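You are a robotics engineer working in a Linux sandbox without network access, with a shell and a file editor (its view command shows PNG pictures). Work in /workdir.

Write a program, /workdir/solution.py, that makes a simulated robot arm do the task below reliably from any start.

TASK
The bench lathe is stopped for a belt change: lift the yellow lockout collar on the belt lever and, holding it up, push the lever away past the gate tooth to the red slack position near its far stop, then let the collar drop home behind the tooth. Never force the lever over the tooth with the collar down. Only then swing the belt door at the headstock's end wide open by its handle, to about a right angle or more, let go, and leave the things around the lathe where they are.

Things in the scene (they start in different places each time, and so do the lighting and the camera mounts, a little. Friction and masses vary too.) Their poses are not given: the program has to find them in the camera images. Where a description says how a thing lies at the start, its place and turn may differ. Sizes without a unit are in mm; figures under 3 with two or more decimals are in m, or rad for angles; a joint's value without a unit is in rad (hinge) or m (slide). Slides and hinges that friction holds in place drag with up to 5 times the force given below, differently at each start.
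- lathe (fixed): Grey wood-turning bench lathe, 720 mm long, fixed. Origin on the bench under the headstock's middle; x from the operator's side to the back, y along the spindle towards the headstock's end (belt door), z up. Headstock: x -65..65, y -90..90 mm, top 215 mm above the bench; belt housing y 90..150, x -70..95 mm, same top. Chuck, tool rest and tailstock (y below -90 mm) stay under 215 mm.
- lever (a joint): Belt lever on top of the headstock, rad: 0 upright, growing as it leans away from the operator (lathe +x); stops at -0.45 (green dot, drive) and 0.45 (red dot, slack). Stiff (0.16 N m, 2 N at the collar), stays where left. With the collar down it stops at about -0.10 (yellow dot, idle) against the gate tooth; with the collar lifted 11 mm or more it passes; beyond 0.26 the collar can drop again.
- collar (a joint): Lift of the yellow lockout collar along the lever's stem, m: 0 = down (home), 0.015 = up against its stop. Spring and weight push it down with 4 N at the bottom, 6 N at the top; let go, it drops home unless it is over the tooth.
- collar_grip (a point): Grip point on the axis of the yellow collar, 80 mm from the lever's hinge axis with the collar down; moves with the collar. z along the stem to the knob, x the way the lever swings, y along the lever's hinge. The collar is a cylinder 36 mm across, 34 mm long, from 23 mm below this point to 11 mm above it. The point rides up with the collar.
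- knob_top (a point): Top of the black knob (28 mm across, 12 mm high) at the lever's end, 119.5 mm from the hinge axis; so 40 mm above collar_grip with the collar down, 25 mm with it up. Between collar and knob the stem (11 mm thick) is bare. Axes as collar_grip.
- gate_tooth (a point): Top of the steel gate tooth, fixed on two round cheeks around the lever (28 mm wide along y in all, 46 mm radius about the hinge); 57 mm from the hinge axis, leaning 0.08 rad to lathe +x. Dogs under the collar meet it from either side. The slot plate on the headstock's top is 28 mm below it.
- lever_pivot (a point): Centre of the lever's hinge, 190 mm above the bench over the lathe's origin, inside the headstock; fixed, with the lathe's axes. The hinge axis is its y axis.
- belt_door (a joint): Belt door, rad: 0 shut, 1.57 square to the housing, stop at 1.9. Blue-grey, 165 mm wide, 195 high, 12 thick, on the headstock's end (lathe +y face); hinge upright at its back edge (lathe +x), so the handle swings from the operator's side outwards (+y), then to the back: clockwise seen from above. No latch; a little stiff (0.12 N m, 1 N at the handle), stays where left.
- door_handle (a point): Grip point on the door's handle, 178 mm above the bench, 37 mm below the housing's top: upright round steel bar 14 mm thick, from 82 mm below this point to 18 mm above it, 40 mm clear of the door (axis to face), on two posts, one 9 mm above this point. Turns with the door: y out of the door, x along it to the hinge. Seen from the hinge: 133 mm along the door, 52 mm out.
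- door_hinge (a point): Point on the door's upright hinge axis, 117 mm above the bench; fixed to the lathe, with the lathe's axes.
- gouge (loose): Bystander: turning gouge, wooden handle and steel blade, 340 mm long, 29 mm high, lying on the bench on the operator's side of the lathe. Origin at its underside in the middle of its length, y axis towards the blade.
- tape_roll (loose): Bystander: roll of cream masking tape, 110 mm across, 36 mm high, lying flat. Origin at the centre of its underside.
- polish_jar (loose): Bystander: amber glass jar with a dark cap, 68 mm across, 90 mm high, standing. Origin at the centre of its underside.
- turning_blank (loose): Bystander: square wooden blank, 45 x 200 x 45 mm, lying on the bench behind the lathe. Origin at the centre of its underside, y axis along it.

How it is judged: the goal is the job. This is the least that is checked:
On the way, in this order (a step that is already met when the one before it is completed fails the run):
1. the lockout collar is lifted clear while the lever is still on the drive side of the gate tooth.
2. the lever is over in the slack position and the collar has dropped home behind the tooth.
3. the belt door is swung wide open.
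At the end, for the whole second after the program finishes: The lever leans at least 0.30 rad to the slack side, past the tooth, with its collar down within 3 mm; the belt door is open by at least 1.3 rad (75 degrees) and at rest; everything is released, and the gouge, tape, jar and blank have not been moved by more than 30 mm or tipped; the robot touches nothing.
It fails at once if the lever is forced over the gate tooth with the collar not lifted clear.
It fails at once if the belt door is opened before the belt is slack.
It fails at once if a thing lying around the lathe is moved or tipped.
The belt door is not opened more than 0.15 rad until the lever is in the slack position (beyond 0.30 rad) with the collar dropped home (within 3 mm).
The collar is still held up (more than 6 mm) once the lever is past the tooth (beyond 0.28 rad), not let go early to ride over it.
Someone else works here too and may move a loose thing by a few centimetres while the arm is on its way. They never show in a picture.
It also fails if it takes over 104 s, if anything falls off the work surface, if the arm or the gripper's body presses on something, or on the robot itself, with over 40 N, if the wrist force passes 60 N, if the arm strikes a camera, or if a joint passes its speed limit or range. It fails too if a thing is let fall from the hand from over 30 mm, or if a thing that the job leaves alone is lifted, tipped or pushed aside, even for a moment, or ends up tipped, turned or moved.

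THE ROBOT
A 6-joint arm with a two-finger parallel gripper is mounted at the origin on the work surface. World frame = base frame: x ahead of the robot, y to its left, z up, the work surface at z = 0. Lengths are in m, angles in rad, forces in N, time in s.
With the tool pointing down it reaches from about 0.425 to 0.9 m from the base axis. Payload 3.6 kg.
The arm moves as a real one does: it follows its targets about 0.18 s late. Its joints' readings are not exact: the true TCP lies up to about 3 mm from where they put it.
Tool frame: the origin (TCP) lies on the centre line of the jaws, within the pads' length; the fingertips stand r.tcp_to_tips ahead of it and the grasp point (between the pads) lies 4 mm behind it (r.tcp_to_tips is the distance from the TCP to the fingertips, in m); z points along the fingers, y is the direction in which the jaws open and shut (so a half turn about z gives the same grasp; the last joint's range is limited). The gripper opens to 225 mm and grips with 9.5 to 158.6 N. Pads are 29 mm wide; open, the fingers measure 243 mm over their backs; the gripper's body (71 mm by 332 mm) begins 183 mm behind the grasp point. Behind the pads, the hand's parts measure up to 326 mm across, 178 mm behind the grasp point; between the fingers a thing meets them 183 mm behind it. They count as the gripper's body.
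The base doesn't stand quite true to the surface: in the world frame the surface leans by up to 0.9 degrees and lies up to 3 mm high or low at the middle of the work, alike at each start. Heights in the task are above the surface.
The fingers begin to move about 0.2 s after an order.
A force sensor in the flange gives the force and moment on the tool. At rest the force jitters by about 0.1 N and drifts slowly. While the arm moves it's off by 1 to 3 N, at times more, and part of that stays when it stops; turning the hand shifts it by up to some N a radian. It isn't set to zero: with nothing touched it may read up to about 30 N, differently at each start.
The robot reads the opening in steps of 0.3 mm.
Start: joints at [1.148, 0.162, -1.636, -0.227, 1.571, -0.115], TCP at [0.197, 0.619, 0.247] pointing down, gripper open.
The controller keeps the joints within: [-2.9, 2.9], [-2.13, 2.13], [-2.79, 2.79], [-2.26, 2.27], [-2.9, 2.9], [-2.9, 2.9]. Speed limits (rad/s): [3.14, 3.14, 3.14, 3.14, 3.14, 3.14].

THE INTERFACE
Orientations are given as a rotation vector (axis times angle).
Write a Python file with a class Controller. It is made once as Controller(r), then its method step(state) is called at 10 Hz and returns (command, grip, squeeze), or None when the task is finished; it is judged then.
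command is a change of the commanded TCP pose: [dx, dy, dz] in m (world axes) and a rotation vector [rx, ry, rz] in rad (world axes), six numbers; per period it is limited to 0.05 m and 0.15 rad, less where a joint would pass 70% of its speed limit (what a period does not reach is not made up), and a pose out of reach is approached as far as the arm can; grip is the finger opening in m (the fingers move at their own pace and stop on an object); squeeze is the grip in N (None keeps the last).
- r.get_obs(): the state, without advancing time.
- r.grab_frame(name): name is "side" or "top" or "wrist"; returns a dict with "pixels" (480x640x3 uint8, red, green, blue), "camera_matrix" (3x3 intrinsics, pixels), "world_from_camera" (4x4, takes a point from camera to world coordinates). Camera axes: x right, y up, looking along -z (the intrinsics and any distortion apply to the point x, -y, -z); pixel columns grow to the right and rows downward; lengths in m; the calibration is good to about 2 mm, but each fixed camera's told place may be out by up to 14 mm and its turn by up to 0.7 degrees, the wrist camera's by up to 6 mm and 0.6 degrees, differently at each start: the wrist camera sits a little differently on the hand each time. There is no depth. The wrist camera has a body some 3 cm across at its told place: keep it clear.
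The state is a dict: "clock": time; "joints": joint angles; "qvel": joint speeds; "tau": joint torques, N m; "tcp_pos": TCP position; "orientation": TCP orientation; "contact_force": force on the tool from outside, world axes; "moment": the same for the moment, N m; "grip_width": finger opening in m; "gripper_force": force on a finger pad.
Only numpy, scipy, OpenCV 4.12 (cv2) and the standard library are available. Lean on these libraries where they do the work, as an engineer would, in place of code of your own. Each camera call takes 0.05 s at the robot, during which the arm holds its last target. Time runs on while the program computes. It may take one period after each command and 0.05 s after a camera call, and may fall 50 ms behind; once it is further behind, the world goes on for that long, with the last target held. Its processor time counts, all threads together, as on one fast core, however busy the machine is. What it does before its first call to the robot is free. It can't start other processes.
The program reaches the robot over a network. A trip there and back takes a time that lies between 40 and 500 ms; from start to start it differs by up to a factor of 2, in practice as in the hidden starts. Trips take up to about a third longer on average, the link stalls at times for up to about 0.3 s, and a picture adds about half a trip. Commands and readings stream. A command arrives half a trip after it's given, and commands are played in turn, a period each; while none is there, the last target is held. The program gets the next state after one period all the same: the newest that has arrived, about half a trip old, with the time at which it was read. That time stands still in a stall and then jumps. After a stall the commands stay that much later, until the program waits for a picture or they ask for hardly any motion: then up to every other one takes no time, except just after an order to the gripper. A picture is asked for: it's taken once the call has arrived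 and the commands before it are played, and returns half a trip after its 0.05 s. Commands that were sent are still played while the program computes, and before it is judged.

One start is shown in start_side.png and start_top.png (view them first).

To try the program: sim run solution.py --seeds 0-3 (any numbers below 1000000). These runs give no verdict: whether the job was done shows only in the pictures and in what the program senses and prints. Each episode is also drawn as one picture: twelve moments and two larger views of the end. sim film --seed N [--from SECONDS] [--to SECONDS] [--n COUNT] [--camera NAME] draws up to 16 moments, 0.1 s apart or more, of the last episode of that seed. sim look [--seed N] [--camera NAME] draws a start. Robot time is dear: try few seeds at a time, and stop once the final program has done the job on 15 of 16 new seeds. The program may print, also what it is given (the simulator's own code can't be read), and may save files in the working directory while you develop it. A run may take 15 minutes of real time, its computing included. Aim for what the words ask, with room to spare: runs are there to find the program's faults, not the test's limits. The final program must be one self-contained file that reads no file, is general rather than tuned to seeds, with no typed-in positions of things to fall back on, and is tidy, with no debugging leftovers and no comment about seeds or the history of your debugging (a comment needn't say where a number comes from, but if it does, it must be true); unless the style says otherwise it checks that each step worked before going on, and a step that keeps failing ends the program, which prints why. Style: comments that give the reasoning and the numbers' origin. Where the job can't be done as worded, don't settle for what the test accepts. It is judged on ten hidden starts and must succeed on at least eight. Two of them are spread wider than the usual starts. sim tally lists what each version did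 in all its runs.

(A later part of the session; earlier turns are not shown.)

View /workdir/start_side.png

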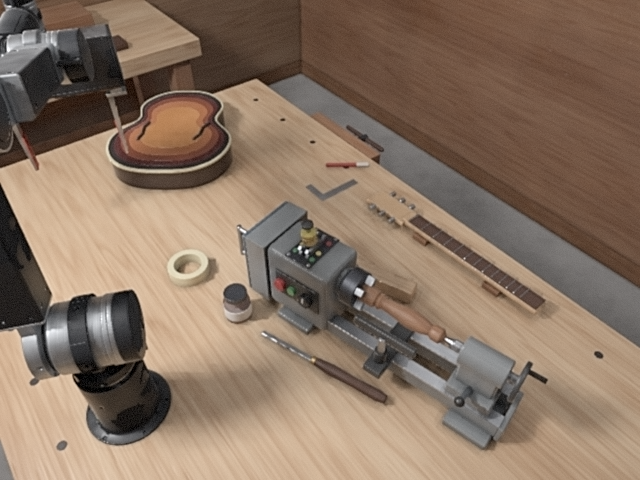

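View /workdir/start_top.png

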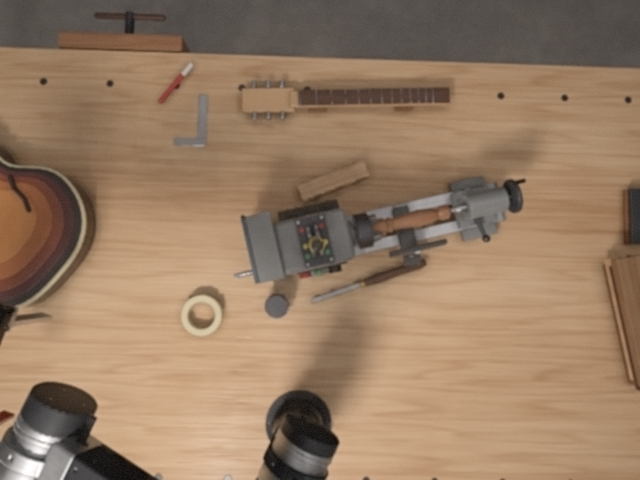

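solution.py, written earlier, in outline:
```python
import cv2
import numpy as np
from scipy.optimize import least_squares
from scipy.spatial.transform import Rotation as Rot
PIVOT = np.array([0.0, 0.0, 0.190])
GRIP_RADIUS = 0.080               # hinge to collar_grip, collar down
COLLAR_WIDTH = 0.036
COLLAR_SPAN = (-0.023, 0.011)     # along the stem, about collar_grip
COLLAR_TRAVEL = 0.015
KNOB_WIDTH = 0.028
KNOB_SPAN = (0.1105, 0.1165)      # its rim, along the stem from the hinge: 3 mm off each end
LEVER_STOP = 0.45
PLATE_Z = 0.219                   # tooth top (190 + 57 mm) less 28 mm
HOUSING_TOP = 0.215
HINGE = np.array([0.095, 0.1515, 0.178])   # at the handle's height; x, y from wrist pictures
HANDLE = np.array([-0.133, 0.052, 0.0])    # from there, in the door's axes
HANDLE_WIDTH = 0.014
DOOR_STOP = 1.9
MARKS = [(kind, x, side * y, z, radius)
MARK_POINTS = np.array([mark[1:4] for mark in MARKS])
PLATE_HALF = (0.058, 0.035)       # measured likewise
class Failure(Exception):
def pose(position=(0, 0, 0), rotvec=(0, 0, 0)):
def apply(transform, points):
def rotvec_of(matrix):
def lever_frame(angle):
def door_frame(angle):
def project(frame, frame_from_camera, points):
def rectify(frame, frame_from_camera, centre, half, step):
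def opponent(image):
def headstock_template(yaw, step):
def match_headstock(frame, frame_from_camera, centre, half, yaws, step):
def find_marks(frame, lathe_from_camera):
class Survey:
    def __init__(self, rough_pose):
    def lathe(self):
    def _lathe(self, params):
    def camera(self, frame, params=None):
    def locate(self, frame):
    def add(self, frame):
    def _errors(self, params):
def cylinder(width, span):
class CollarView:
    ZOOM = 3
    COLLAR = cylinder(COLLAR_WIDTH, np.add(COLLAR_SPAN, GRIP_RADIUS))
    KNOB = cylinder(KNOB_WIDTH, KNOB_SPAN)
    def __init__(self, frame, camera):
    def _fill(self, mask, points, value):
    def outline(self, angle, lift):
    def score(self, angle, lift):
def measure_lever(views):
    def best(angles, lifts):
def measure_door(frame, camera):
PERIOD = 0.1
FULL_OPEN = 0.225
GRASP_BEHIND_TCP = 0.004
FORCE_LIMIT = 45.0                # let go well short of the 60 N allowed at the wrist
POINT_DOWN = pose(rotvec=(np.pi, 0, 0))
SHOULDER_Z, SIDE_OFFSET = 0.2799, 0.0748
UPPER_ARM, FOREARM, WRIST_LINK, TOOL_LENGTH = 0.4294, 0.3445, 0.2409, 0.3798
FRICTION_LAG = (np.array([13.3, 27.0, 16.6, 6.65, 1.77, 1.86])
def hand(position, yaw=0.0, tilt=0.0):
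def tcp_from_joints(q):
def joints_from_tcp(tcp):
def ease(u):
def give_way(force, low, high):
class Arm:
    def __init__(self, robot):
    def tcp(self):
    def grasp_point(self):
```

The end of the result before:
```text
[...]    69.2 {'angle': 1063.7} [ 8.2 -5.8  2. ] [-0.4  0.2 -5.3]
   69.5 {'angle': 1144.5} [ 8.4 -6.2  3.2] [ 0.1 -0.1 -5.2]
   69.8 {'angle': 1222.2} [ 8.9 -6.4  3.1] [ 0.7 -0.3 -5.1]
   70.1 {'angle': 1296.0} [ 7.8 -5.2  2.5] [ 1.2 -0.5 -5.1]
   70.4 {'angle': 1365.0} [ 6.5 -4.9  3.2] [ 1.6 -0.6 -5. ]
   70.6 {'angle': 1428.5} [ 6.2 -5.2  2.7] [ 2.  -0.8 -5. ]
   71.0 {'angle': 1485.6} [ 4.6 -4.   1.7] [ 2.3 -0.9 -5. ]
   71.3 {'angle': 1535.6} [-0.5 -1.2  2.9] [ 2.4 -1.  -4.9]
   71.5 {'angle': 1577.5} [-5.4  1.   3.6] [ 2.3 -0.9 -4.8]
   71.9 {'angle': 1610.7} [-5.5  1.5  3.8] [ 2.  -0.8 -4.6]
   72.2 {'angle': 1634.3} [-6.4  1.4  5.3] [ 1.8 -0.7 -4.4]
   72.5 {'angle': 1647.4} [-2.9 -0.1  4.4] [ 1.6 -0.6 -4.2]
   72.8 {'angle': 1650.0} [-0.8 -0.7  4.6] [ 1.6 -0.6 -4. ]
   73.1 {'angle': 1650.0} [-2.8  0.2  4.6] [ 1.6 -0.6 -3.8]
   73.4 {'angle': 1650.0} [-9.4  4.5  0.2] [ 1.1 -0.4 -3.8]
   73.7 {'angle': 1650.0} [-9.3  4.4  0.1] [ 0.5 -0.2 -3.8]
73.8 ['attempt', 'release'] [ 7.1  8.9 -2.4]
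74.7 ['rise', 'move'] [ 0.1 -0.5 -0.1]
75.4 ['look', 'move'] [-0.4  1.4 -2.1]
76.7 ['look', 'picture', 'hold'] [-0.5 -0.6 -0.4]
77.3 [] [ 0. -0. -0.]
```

```bash
cd /workdir; cat > t10.py <<'E'
from solution import *
import pickle,glob,sys
np.set_printoptions(precision=1,suppress=True,linewidth=220,formatter={'float':'{:6.1f}'.format})
L=pickle.load(open(sorted(glob.glob('d/r_*'))[-1],'rb'))[0]
Q=np.array([joints_from_tcp(l[1]) for l in L]);d=float(sys.argv[1])
W=[tuple(map(float,a.split(':'))) for a in sys.argv[2:]]
for i,l in enumerate(L):
    s=l[0]
    if any(a<s['clock']<b for a,b in W):
        k=int(d);q=Q[i-k]+(d-k)*(Q[i-k-1]-Q[i-k])
        print('%.1f'%s['clock'],'e',(s['joints']-q)*1e3,'v',(Q[i-k]-Q[i-k-1])*1e3,'tau',s['tau'],'F',l[2])
E
python3 t10.py 4.5 19.7:23.9 35.2:38 64:66
```

```text
19.7 e [   0.5   -2.2    3.4    3.9    1.4    0.6] v [   0.7    2.7   -3.5   -6.3   -0.1    0.7] tau [ -12.6  -30.5   25.9  -19.0   -1.5   -1.8] F [  -0.7    0.7    0.5]
19.8 e [  -0.4   -5.5    4.4    6.9    1.0   -0.2] v [   1.0    3.9   -4.9   -8.9   -0.2    1.0] tau [  -9.1  -11.6   25.6  -19.0   -1.5   -1.7] F [  -0.6    0.3    0.4]
19.9 e [  -1.4   -9.7    5.5    9.5    0.7   -1.3] v [   1.1    4.5   -5.6  -10.2   -0.2    1.1] tau [  -3.5   19.4   25.5  -19.0   -1.5   -1.2] F [  -0.6    0.5    0.8]
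20.0 e [  -2.5  -11.7    6.8   11.8    0.6   -2.4] v [   1.1    4.6   -5.6  -10.3   -0.2    1.1] tau [   3.4   16.6   25.0  -18.8   -1.5   -0.7] F [  -0.6    0.4    0.8]
20.1 e [  -3.6  -10.5    6.6   12.1    0.5   -3.5] v [   1.0    4.1   -4.8   -9.0   -0.2    1.0] tau [  12.6   15.1   25.5  -19.0   -1.5    0.1] F [  -0.3    0.2    1.2]
20.2 e [  -3.7   -8.3    5.6   10.5    0.4   -4.3] v [   0.7    3.0   -3.4   -6.4   -0.1    0.7] tau [  13.0   14.2   25.7  -18.9   -1.4    1.1] F [  -0.3    0.3   -0.1]
20.3 e [  -2.2   -5.1    3.2    6.3    0.3   -4.8] v [   0.3    1.1   -1.3   -2.4   -0.0    0.3] tau [  12.8   13.5   25.9  -18.8   -1.5    2.2] F [  -0.5   -0.9    0.6]
20.4 e [  -1.1   -3.2    1.7    3.3    0.3   -2.3] v [   0.0    0.0    0.0    0.0    0.0    0.0] tau [  12.7   13.4   26.0  -18.7   -1.5    1.8] F [  -0.9   -0.1    0.1]
20.5 e [  -0.2   -1.9    0.6    1.2    0.2   -1.2] v [   0.0    0.0    0.0    0.0    0.0    0.0] tau [  12.7   13.7   25.8  -18.6   -1.5    1.8] F [  -0.9   -0.5    0.0]
20.6 e [   0.3   -1.4    0.3    0.5    0.1   -0.4] v [   0.0    0.0    0.0    0.0    0.0    0.0] tau [  12.7   13.9   25.7  -18.6   -1.5    1.8] F [   0.0    0.0    0.0]
20.7 e [   0.5   -1.4    0.2    0.3    0.2   -0.1] v [   0.0    0.0    0.0    0.0    0.0    0.0] tau [  12.7   14.0   25.7  -18.6   -1.5    1.8] F [  -0.1    0.1    0.2]
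20.8 e [   0.7   -1.3    0.2    0.2    0.2    0.2] v [   0.0    0.0    0.0    0.0    0.0    0.0] tau [  12.7   14.0   25.7  -18.6   -1.5    1.9] F [  -0.1    0.1    0.1]
20.9 e [   0.7   -1.2    0.1    0.2    0.2    0.4] v [   0.0    0.0    0.0    0.0    0.0    0.0] tau [  12.8   14.0   25.7  -18.6   -1.5    1.8] F [  -0.1    0.2    0.2]
21.0 e [   0.7   -1.2    0.1    0.2    0.1    0.5] v [   0.0    0.0    0.0    0.0    0.0    0.0] tau [  12.8   14.0   25.7  -18.6   -1.5    1.9] F [  -0.3    0.3    0.1]
21.1 e [   0.7   -1.2    0.1    0.2    0.1    0.6] v [   0.0    0.0    0.0    0.0    0.0    0.0] tau [  12.8   14.0   25.7  -18.6   -1.5    1.8] F [  -0.3    0.2    0.3]
21.2 e [   0.7   -1.2    0.1    0.2    0.1    0.6] v [   0.0    0.0    0.0    0.0    0.0    0.0] tau [  12.8   14.0   25.7  -18.6   -1.5    1.8] F [   0.0    0.4    0.1]
21.3 e [   0.7   -1.2    0.1    0.2    0.1    0.7] v [   0.0    0.0    0.0    0.0    0.0    0.0] tau [  12.8   14.0   25.6  -18.6   -1.5    1.8] F [  -0.1    0.4    0.2]
21.4 e [   0.7   -1.2    0.1    0.2    0.2    0.6] v [   0.0    0.0    0.0    0.0    0.0    0.0] tau [  12.8   14.0   25.6  -18.6   -1.5    1.9] F [   0.1    0.4    0.3]
21.5 e [   0.7   -1.3    0.1    0.2   -0.3    0.7] v [   0.0    0.0    0.0    0.0    0.0    0.0] tau [  12.8   14.0   25.6  -18.6   -1.2    1.9] F [   1.3   -0.3    1.1]
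21.6 e [   0.7   -1.2    0.2    0.2   -0.3    0.7] v [   0.0    0.0    0.0    0.0    0.0    0.0] tau [  12.8   14.0   25.6  -18.5   -1.2    1.9] F [   1.5   -0.3    1.0]
21.7 e [   0.7   -1.2    0.1    0.2   -0.3    0.7] v [   0.0    0.0    0.0    0.0    0.0    0.0] tau [  12.8   14.0   25.6  -18.5   -1.2    1.9] F [   1.2   -0.3    0.9]
21.8 e [   0.7   -1.2    0.1    0.2   -0.3    0.7] v [   0.0    0.0    0.0    0.0    0.0    0.0] tau [  12.8   14.0   25.5  -18.5   -1.2    1.9] F [   1.2   -0.3    1.1]
21.9 e [   1.0   -0.1   -1.2   -2.2   -0.4    0.9] v [  -0.5   -2.3    2.6    4.9    0.1   -0.5] tau [   9.4    1.1   31.4  -16.0   -1.1    1.7] F [   1.2   -0.3    1.1]
22.0 e [   1.5    2.2   -3.8   -7.1   -0.4    1.5] v [  -0.5   -2.3    2.6    4.9    0.1   -0.5] tau [  -3.5  -40.2   55.2   -3.7   -0.8    0.4] F [   2.4   -0.8    0.3]
22.1 e [   1.8    1.3   -3.8   -6.2   -0.9    2.0] v [  -0.5   -2.2    2.6    4.9    0.1   -0.5] tau [ -12.1  -37.5   58.5   -4.1   -0.4   -1.4] F [   3.0   -4.6   -2.9]
22.2 e [   1.6    0.9   -3.5   -5.6   -0.8    2.4] v [  -0.5   -2.2    2.6    4.9    0.1   -0.5] tau [ -13.5  -38.5   59.6   -4.1   -0.1   -2.2] F [   4.6   -2.1   -3.0]
22.3 e [   0.7   -0.7   -1.5   -2.3   -0.4   -1.7] v [  -0.5   -2.2    2.6    4.9    0.1   -0.5] tau [ -15.4  -38.7   62.1   -6.1    0.4   -1.9] F [   2.8    3.5   -4.7]
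22.4 e [  -0.5   -2.5   -0.0    0.6    0.6   -3.8] v [  -0.5   -2.2    2.6    4.8    0.1   -0.5] tau [ -15.7  -39.0   65.4   -8.4    0.3   -1.9] F [  -1.2    7.2   -6.9]
22.5 e [  -1.2   -3.3    0.4    1.6    1.2   -4.1] v [  -0.6   -2.0    2.5    4.5    0.1   -0.6] tau [ -16.0  -39.3   66.2   -8.7    0.3   -1.9] F [  -1.2    7.7   -7.6]
22.6 e [  -1.5   -3.6    0.5    1.8    1.6   -4.2] v [  -0.5   -2.0    2.5    4.5    0.1   -0.5] tau [ -15.9  -39.4   66.3   -8.7    0.4   -1.9] F [  -1.1    6.8   -7.3]
22.7 e [  -1.6   -3.8    0.5    1.9    1.7   -4.3] v [  -0.4   -2.0    2.5    4.4    0.1   -0.4] tau [ -15.7  -39.4   66.2   -8.6    0.5   -1.9] F [  -1.0    6.4   -7.6]
22.8 e [  -1.8   -3.7    0.7    1.9    1.8   -4.4] v [  -0.3   -2.1    2.3    4.4    0.0   -0.3] tau [ -15.4  -39.4   66.2   -8.5    0.7   -1.9] F [  -1.2    5.2   -7.6]
22.9 e [  -2.0   -3.8    1.0    2.2    1.8   -4.5] v [  -0.3   -2.1    2.3    4.4    0.0   -0.3] tau [ -15.1  -39.3   66.0   -8.3    0.9   -1.9] F [  -1.0    5.0   -7.5]
23.0 e [  -2.3   -3.6    0.9    2.2    2.2   -5.1] v [  -0.3   -2.1    2.3    4.4    0.1   -0.3] tau [ -14.1  -47.1   72.0   -8.6    1.0   -1.9] F [  14.3   -3.0  -26.6]
23.1 e [  -3.1   -3.6    0.7    4.3    2.3   -5.6] v [   0.1   -0.4    0.2    0.7   -0.0    0.1] tau [ -13.0  -52.0   76.0   -9.1    1.2   -1.9] F [  19.6   -6.8  -36.2]
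23.2 e [  -3.3   -3.7    1.1    5.8    2.3   -5.7] v [  -0.0   -0.4    0.2    0.7    0.0   -0.0] tau [ -12.5  -52.9   76.8   -9.3    1.3   -1.8] F [  20.2   -8.8  -38.7]
23.3 e [  -3.5   -4.1    1.3    7.1    2.2   -5.7] v [  -0.0   -0.4    0.2    0.7    0.0   -0.0] tau [ -11.8  -53.8   77.6   -9.4    1.3   -1.8] F [  20.6  -10.7  -40.5]
23.4 e [  -7.3  -13.0   -8.5   -0.3    5.6   -8.8] v [   7.2   17.8   21.2   17.9   -6.9    6.2] tau [   0.1  -24.0   81.4   -9.3    0.6   -1.3] F [  20.1  -11.9  -43.2]
23.5 e [ -12.2  -24.8  -19.8   -7.6    9.7  -15.0] v [   7.0   17.9   21.2   17.9   -6.7    6.1] tau [  14.9    3.7   82.2  -11.2   -0.7    1.9] F [   9.8   -6.6  -38.0]
23.6 e [ -13.5  -29.2  -24.9  -12.6   11.0  -15.5] v [   6.7   17.9   21.3   18.1   -6.4    5.9] tau [  13.6    3.8   78.6  -10.5   -1.2    1.9] F [   7.0   -3.3  -31.0]
23.7 e [ -10.3  -21.9  -16.3   -6.3    8.2  -12.0] v [   0.0    0.0    0.0    0.0    0.0    0.0] tau [  12.6    1.1   73.2  -10.9   -1.4    1.9] F [   4.1   -1.4  -24.2]
23.8 e [  -5.9  -11.6   -5.6   -0.5    4.6   -7.0] v [   0.0    0.0    0.0    0.0    0.0    0.0] tau [  12.0    7.0   67.9   -9.6   -1.8    1.9] F [  -2.2    2.7  -10.7]
35.2 e [   1.0    0.2   -3.2   -4.4   -0.1    0.7] v [  -0.4   -1.7    2.6    4.4    0.1   -0.4] tau [ -11.8  -37.4   59.1   -3.9    2.8   -1.8] F [   5.4   -5.1   -4.5]
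35.3 e [   0.8   -0.4   -2.4   -2.9   -0.1    0.5] v [  -0.0   -0.2    0.4    0.6    0.0   -0.0] tau [ -11.6  -37.0   59.0   -4.0    2.9   -1.8] F [   4.9   -5.7   -4.5]
35.4 e [   0.6   -1.2   -1.3   -1.0   -0.0    0.3] v [  -0.0   -0.1    0.4    0.6    0.0   -0.0] tau [ -11.6  -37.0   59.0   -4.1    3.0   -1.8] F [   5.3   -5.7   -4.6]
35.5 e [   0.5   -1.7   -0.7    0.6   -0.0    0.2] v [  -0.1   -0.1    0.4    0.5    0.0   -0.1] tau [ -11.2  -38.4   60.3   -4.4    3.1   -1.8] F [   6.4   -7.0   -7.1]
35.6 e [   0.4   -1.6   -0.7    1.0    0.0    0.2] v [  -0.1   -0.2    0.4    0.6    0.0   -0.1] tau [ -11.2  -39.2   60.9   -4.4    3.1   -1.8] F [   7.5   -7.7   -9.1]
35.7 e [   0.4   -1.6   -0.9    1.1   -0.0    0.2] v [  -0.1   -0.2    0.4    0.6    0.0   -0.1] tau [ -11.2  -39.8   61.5   -4.5    3.1   -1.8] F [   8.1   -8.0  -10.5]
35.8 e [   0.4   -1.5   -1.1    1.2   -0.0    0.3] v [  -0.1   -0.1    0.4    0.6    0.0   -0.1] tau [ -11.2  -40.4   62.1   -4.6    3.1   -1.8] F [   9.1   -8.3  -11.9]
35.9 e [   0.5   -1.4   -1.2    1.2   -0.1    0.3] v [  -0.2   -0.0    0.3    0.3    0.0   -0.2] tau [ -11.2  -40.8   62.5   -4.7    3.1   -1.8] F [   9.7   -8.2  -12.9]
36.0 e [  -3.0  -10.1  -11.7   -7.1    3.4   -2.6] v [   7.0   17.4   21.8   18.9   -6.9    5.8] tau [  -2.5  -16.6   66.5   -4.7    2.6   -1.5] F [  11.9   -9.5  -18.5]
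36.1 e [  -8.8  -22.7  -26.1  -17.2    8.7   -8.3] v [   6.7   17.5   21.9   18.9   -6.7    5.7] tau [  17.1   11.6   70.1   -6.3    0.6    1.3] F [   6.0   -9.3  -20.2]
36.2 e [  -9.8  -26.1  -30.8  -21.3    9.6   -9.6] v [   6.5   17.5   22.0   19.1   -6.5    5.6] tau [  15.3   12.1   67.0   -6.5    0.1    1.9] F [   0.1   -4.8  -10.9]
36.3 e [  -9.1  -25.4  -29.9  -20.6    9.2   -8.0] v [   6.3   17.5   22.0   19.2   -6.3    5.5] tau [  14.9    9.2   69.5   -7.2   -0.2    1.9] F [   1.2   -4.4  -15.3]
36.4 e [  -8.6  -25.0  -29.1  -19.6    8.8   -7.5] v [   6.1   17.7   22.0   19.1   -6.1    5.3] tau [  14.8    6.3   70.8   -7.8   -0.3    2.0] F [   2.6   -5.2  -19.1]
36.5 e [  -8.2  -25.0  -29.1  -19.8    8.8   -7.2] v [   5.8   17.7   22.1   19.3   -5.9    5.2] tau [  14.6    5.7   70.6   -7.7   -0.4    1.9] F [   1.8   -4.0  -18.5]
36.6 e [  -8.9  -27.9  -32.8  -23.3    9.7   -7.9] v [   5.8   17.6   22.4   19.8   -5.7    5.2] tau [  14.4    4.5   71.9   -7.8   -0.5    2.0] F [   2.0   -4.2  -19.7]
36.7 e [  -7.1  -23.1  -26.7  -17.8    8.1   -6.5] v [   5.6   17.7   22.4   19.7   -5.5    5.2] tau [  14.4    1.3   73.4   -8.5   -0.6    2.0] F [   3.2   -4.0  -23.2]
36.8 e [  -7.8  -26.1  -30.5  -21.1    8.8   -7.3] v [   5.4   17.8   22.5   19.8   -5.4    5.1] tau [  14.3    0.6   73.4   -8.4   -0.7    2.0] F [   2.2   -3.6  -24.0]
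36.9 e [  -7.1  -24.6  -28.7  -19.6    8.2   -6.7] v [   5.3   17.8   22.6   19.9   -5.2    5.0] tau [  14.3   -0.5   73.4   -8.3   -0.8    2.0] F [   2.4   -3.9  -23.1]
37.0 e [  -6.9  -24.6  -28.4  -19.3    8.0   -6.5] v [   5.1   17.9   22.7   20.0   -5.0    4.9] tau [  14.2   -3.2   75.4   -9.0   -0.8    1.9] F [   2.7   -3.5  -27.0]
37.1 e [  -6.7  -24.6  -28.3  -19.1    7.8   -6.5] v [   5.0   18.0   22.6   19.8   -4.9    4.9] tau [  14.2   -4.1   75.3   -8.8   -0.9    2.0] F [   2.6   -3.9  -27.1]
37.2 e [  -6.0  -23.0  -25.9  -17.0    7.1   -5.9] v [   4.9   18.0   22.7   19.9   -4.7    4.8] tau [  14.1   -7.3   77.8   -9.6   -1.0    2.0] F [   2.8   -4.3  -31.9]
37.3 e [  -6.6  -26.0  -29.6  -20.2    7.8   -6.6] v [   4.7   18.1   22.8   20.0   -4.6    4.7] tau [  14.1   -8.0   77.6   -9.4   -1.1    2.0] F [   2.6   -3.5  -31.5]
37.4 e [  -5.5  -22.9  -25.2  -16.5    6.8   -5.6] v [   4.6   18.2   22.7   19.8   -4.5    4.7] tau [  13.9  -11.7   81.1  -10.3   -1.3    2.0] F [   3.2   -2.9  -37.7]
37.5 e [  -5.3  -22.8  -24.7  -16.0    6.6   -5.5] v [   4.4   18.3   22.8   19.9   -4.3    4.6] tau [  13.9  -13.6   82.1  -10.6   -1.4    1.9] F [   1.7   -2.3  -38.4]
37.6 e [  -5.4  -24.4  -25.9  -17.3    6.8   -5.7] v [   4.3   18.4   22.6   19.6   -4.2    4.5] tau [  13.6  -16.6   84.8  -11.6   -1.5    2.0] F [   1.9   -2.0  -44.9]
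37.7 e [  -6.2  -29.0  -31.1  -22.0    7.7   -6.7] v [   4.2   18.4   22.7   19.8   -4.1    4.5] tau [  13.5  -18.0   85.5  -11.8   -1.6    2.0] F [   2.0   -1.8  -45.6]
37.8 e [  -5.6  -27.7  -28.9  -20.4    7.2   -6.3] v [   4.1   18.4   22.8   19.8   -4.0    4.4] tau [  13.4  -18.4   84.8  -11.6   -1.7    2.0] F [   0.2   -0.8  -43.2]
37.9 e [  -4.8  -24.8  -24.6  -17.3    6.5   -5.4] v [   3.9   18.5   22.9   19.9   -3.8    4.3] tau [  13.1  -19.7   84.9  -11.8   -1.9    2.0] F [  -0.8    0.1  -43.8]
64.1 e [  -0.2   -0.7    1.1    1.3    1.6   -1.2] v [   0.0    0.0    0.0    0.0    0.0    0.0] tau [  12.7    2.4   23.1  -17.8    1.7    1.1] F [   1.0   -0.4   -0.6]
64.2 e [  -0.2   -0.7    1.1    1.4    1.6   -1.2] v [   0.0    0.0    0.0    0.0    0.0    0.0] tau [  12.7    2.5   23.1  -17.8    1.7    1.2] F [   0.9   -0.2   -0.6]
64.3 e [  -0.2   -0.7    1.0    1.3    1.6   -1.1] v [   0.0    0.0    0.0    0.0    0.0    0.0] tau [  12.7    2.5   23.1  -17.7    1.7    1.4] F [   1.0   -0.4   -0.4]
64.4 e [  -0.2   -0.7    1.0    1.3    1.6   -1.1] v [   0.0    0.0    0.0    0.0    0.0    0.0] tau [  12.7    2.5   23.0  -17.7    1.7    1.5] F [   1.0   -0.4   -0.6]
64.5 e [  -0.2   -0.8    1.1    1.4    1.6   -1.6] v [   0.2    0.2    0.1   -0.1    0.0    0.8] tau [  12.9    2.7   23.4  -17.7    1.7    1.7] F [   1.0   -0.4   -0.5]
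64.6 e [  -0.6   -1.1    0.8    1.5    1.6   -3.2] v [   0.5    0.5    0.3   -0.2    0.0    2.5] tau [  14.0    4.1   27.1  -17.7    1.7    2.2] F [   0.9   -0.4   -0.5]
64.7 e [  -1.1   -1.6    0.4    1.6    1.5   -3.9] v [   0.9    0.8    0.5   -0.3    0.0    4.0] tau [  14.1    4.5   38.8  -18.0    1.6    1.9] F [   2.4   -3.6   -0.8]
64.8 e [  -1.4   -1.9   -0.3    1.0    1.5   -5.9] v [   1.2    1.1    0.7   -0.3    0.0    5.6] tau [  13.0    5.5   53.6  -16.3    1.5    1.9] F [  -0.2   -0.7    7.7]
64.9 e [  -1.7   -2.2   -0.2    1.3    1.5   -7.9] v [   1.5    1.4    0.9   -0.4    0.0    7.1] tau [  12.8    2.9   56.8  -16.8    1.5    1.9] F [  -1.9   -0.1    1.0]
65.0 e [  -2.1   -2.3    0.0    2.0    1.6  -10.8] v [   1.8    1.7    1.2   -0.5    0.0    8.5] tau [  11.6   -1.0   63.6  -17.2    1.3    1.9] F [  -5.9    1.8   -6.7]
65.1 e [  -2.4   -2.1    0.5    2.6    2.1  -12.2] v [   2.0    2.1    1.4   -0.7    0.0    9.9] tau [  11.6   -4.0   67.0  -18.1    1.1    1.9] F [  -5.7    2.4  -12.9]
65.2 e [  -2.8   -2.3    0.5    3.1    2.0  -14.3] v [   2.4    2.1    1.9   -0.2    0.0   11.3] tau [  12.0   -4.6   67.8  -19.1    1.1    1.9] F [  -4.9    1.4  -15.4]
65.3 e [  -3.0   -2.3    0.7    3.6    2.0  -15.3] v [   2.6    2.6    1.8   -0.8    0.0   12.6] tau [  11.7   -9.2   73.9  -20.6    1.0    1.9] F [  -4.5    1.9  -25.7]
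65.4 e [  -3.5   -2.5    1.3    4.7    2.0  -17.1] v [   3.0    2.8    1.6   -1.3    0.0   14.0] tau [  12.0  -13.0   78.6  -22.9    0.8    2.0] F [  -3.9    1.7  -34.9]
65.5 e [  -3.6   -2.9    2.7    6.3    2.1  -17.7] v [   3.2    3.3    1.5   -1.9    0.0   15.3] tau [  10.3  -12.9   80.1  -26.3    0.7    1.9] F [  -7.9    4.6  -34.1]
65.6 e [  -4.2   -3.9    3.4    8.2    1.9  -20.5] v [   3.4    3.7    1.7   -2.1    0.0   16.4] tau [  12.3  -13.3   78.2  -28.9    0.7    2.0] F [  -2.5    0.0  -34.6]
65.7 e [  -4.4   -4.7    3.7    8.6    2.0  -22.0] v [   3.6    4.0    1.9   -2.1    0.0   17.6] tau [  10.6  -13.3   80.0  -29.4    0.6    2.0] F [  -6.9    3.7  -32.9]
65.8 e [  -4.9   -5.6    3.4    8.7    2.2  -24.9] v [   3.7    4.4    2.2   -2.2    0.0   18.6] tau [  10.6  -13.0   79.2  -29.0    0.4    1.9] F [  -7.8    3.8  -32.3]
65.9 e [  -4.8   -5.8    3.6    8.4    2.6  -25.0] v [   4.0    4.5    2.3   -2.2    0.0   19.8] tau [  10.3  -12.2   78.0  -28.7    0.2    1.9] F [  -8.8    4.8  -29.4]
66.0 e [  -5.2   -6.7    3.4    8.4    2.8  -27.9] v [   3.9    5.1    2.8   -2.4    0.0   20.6] tau [  10.2  -11.6   77.2  -28.4    0.1    1.9] F [  -7.8    4.8  -26.9]
```

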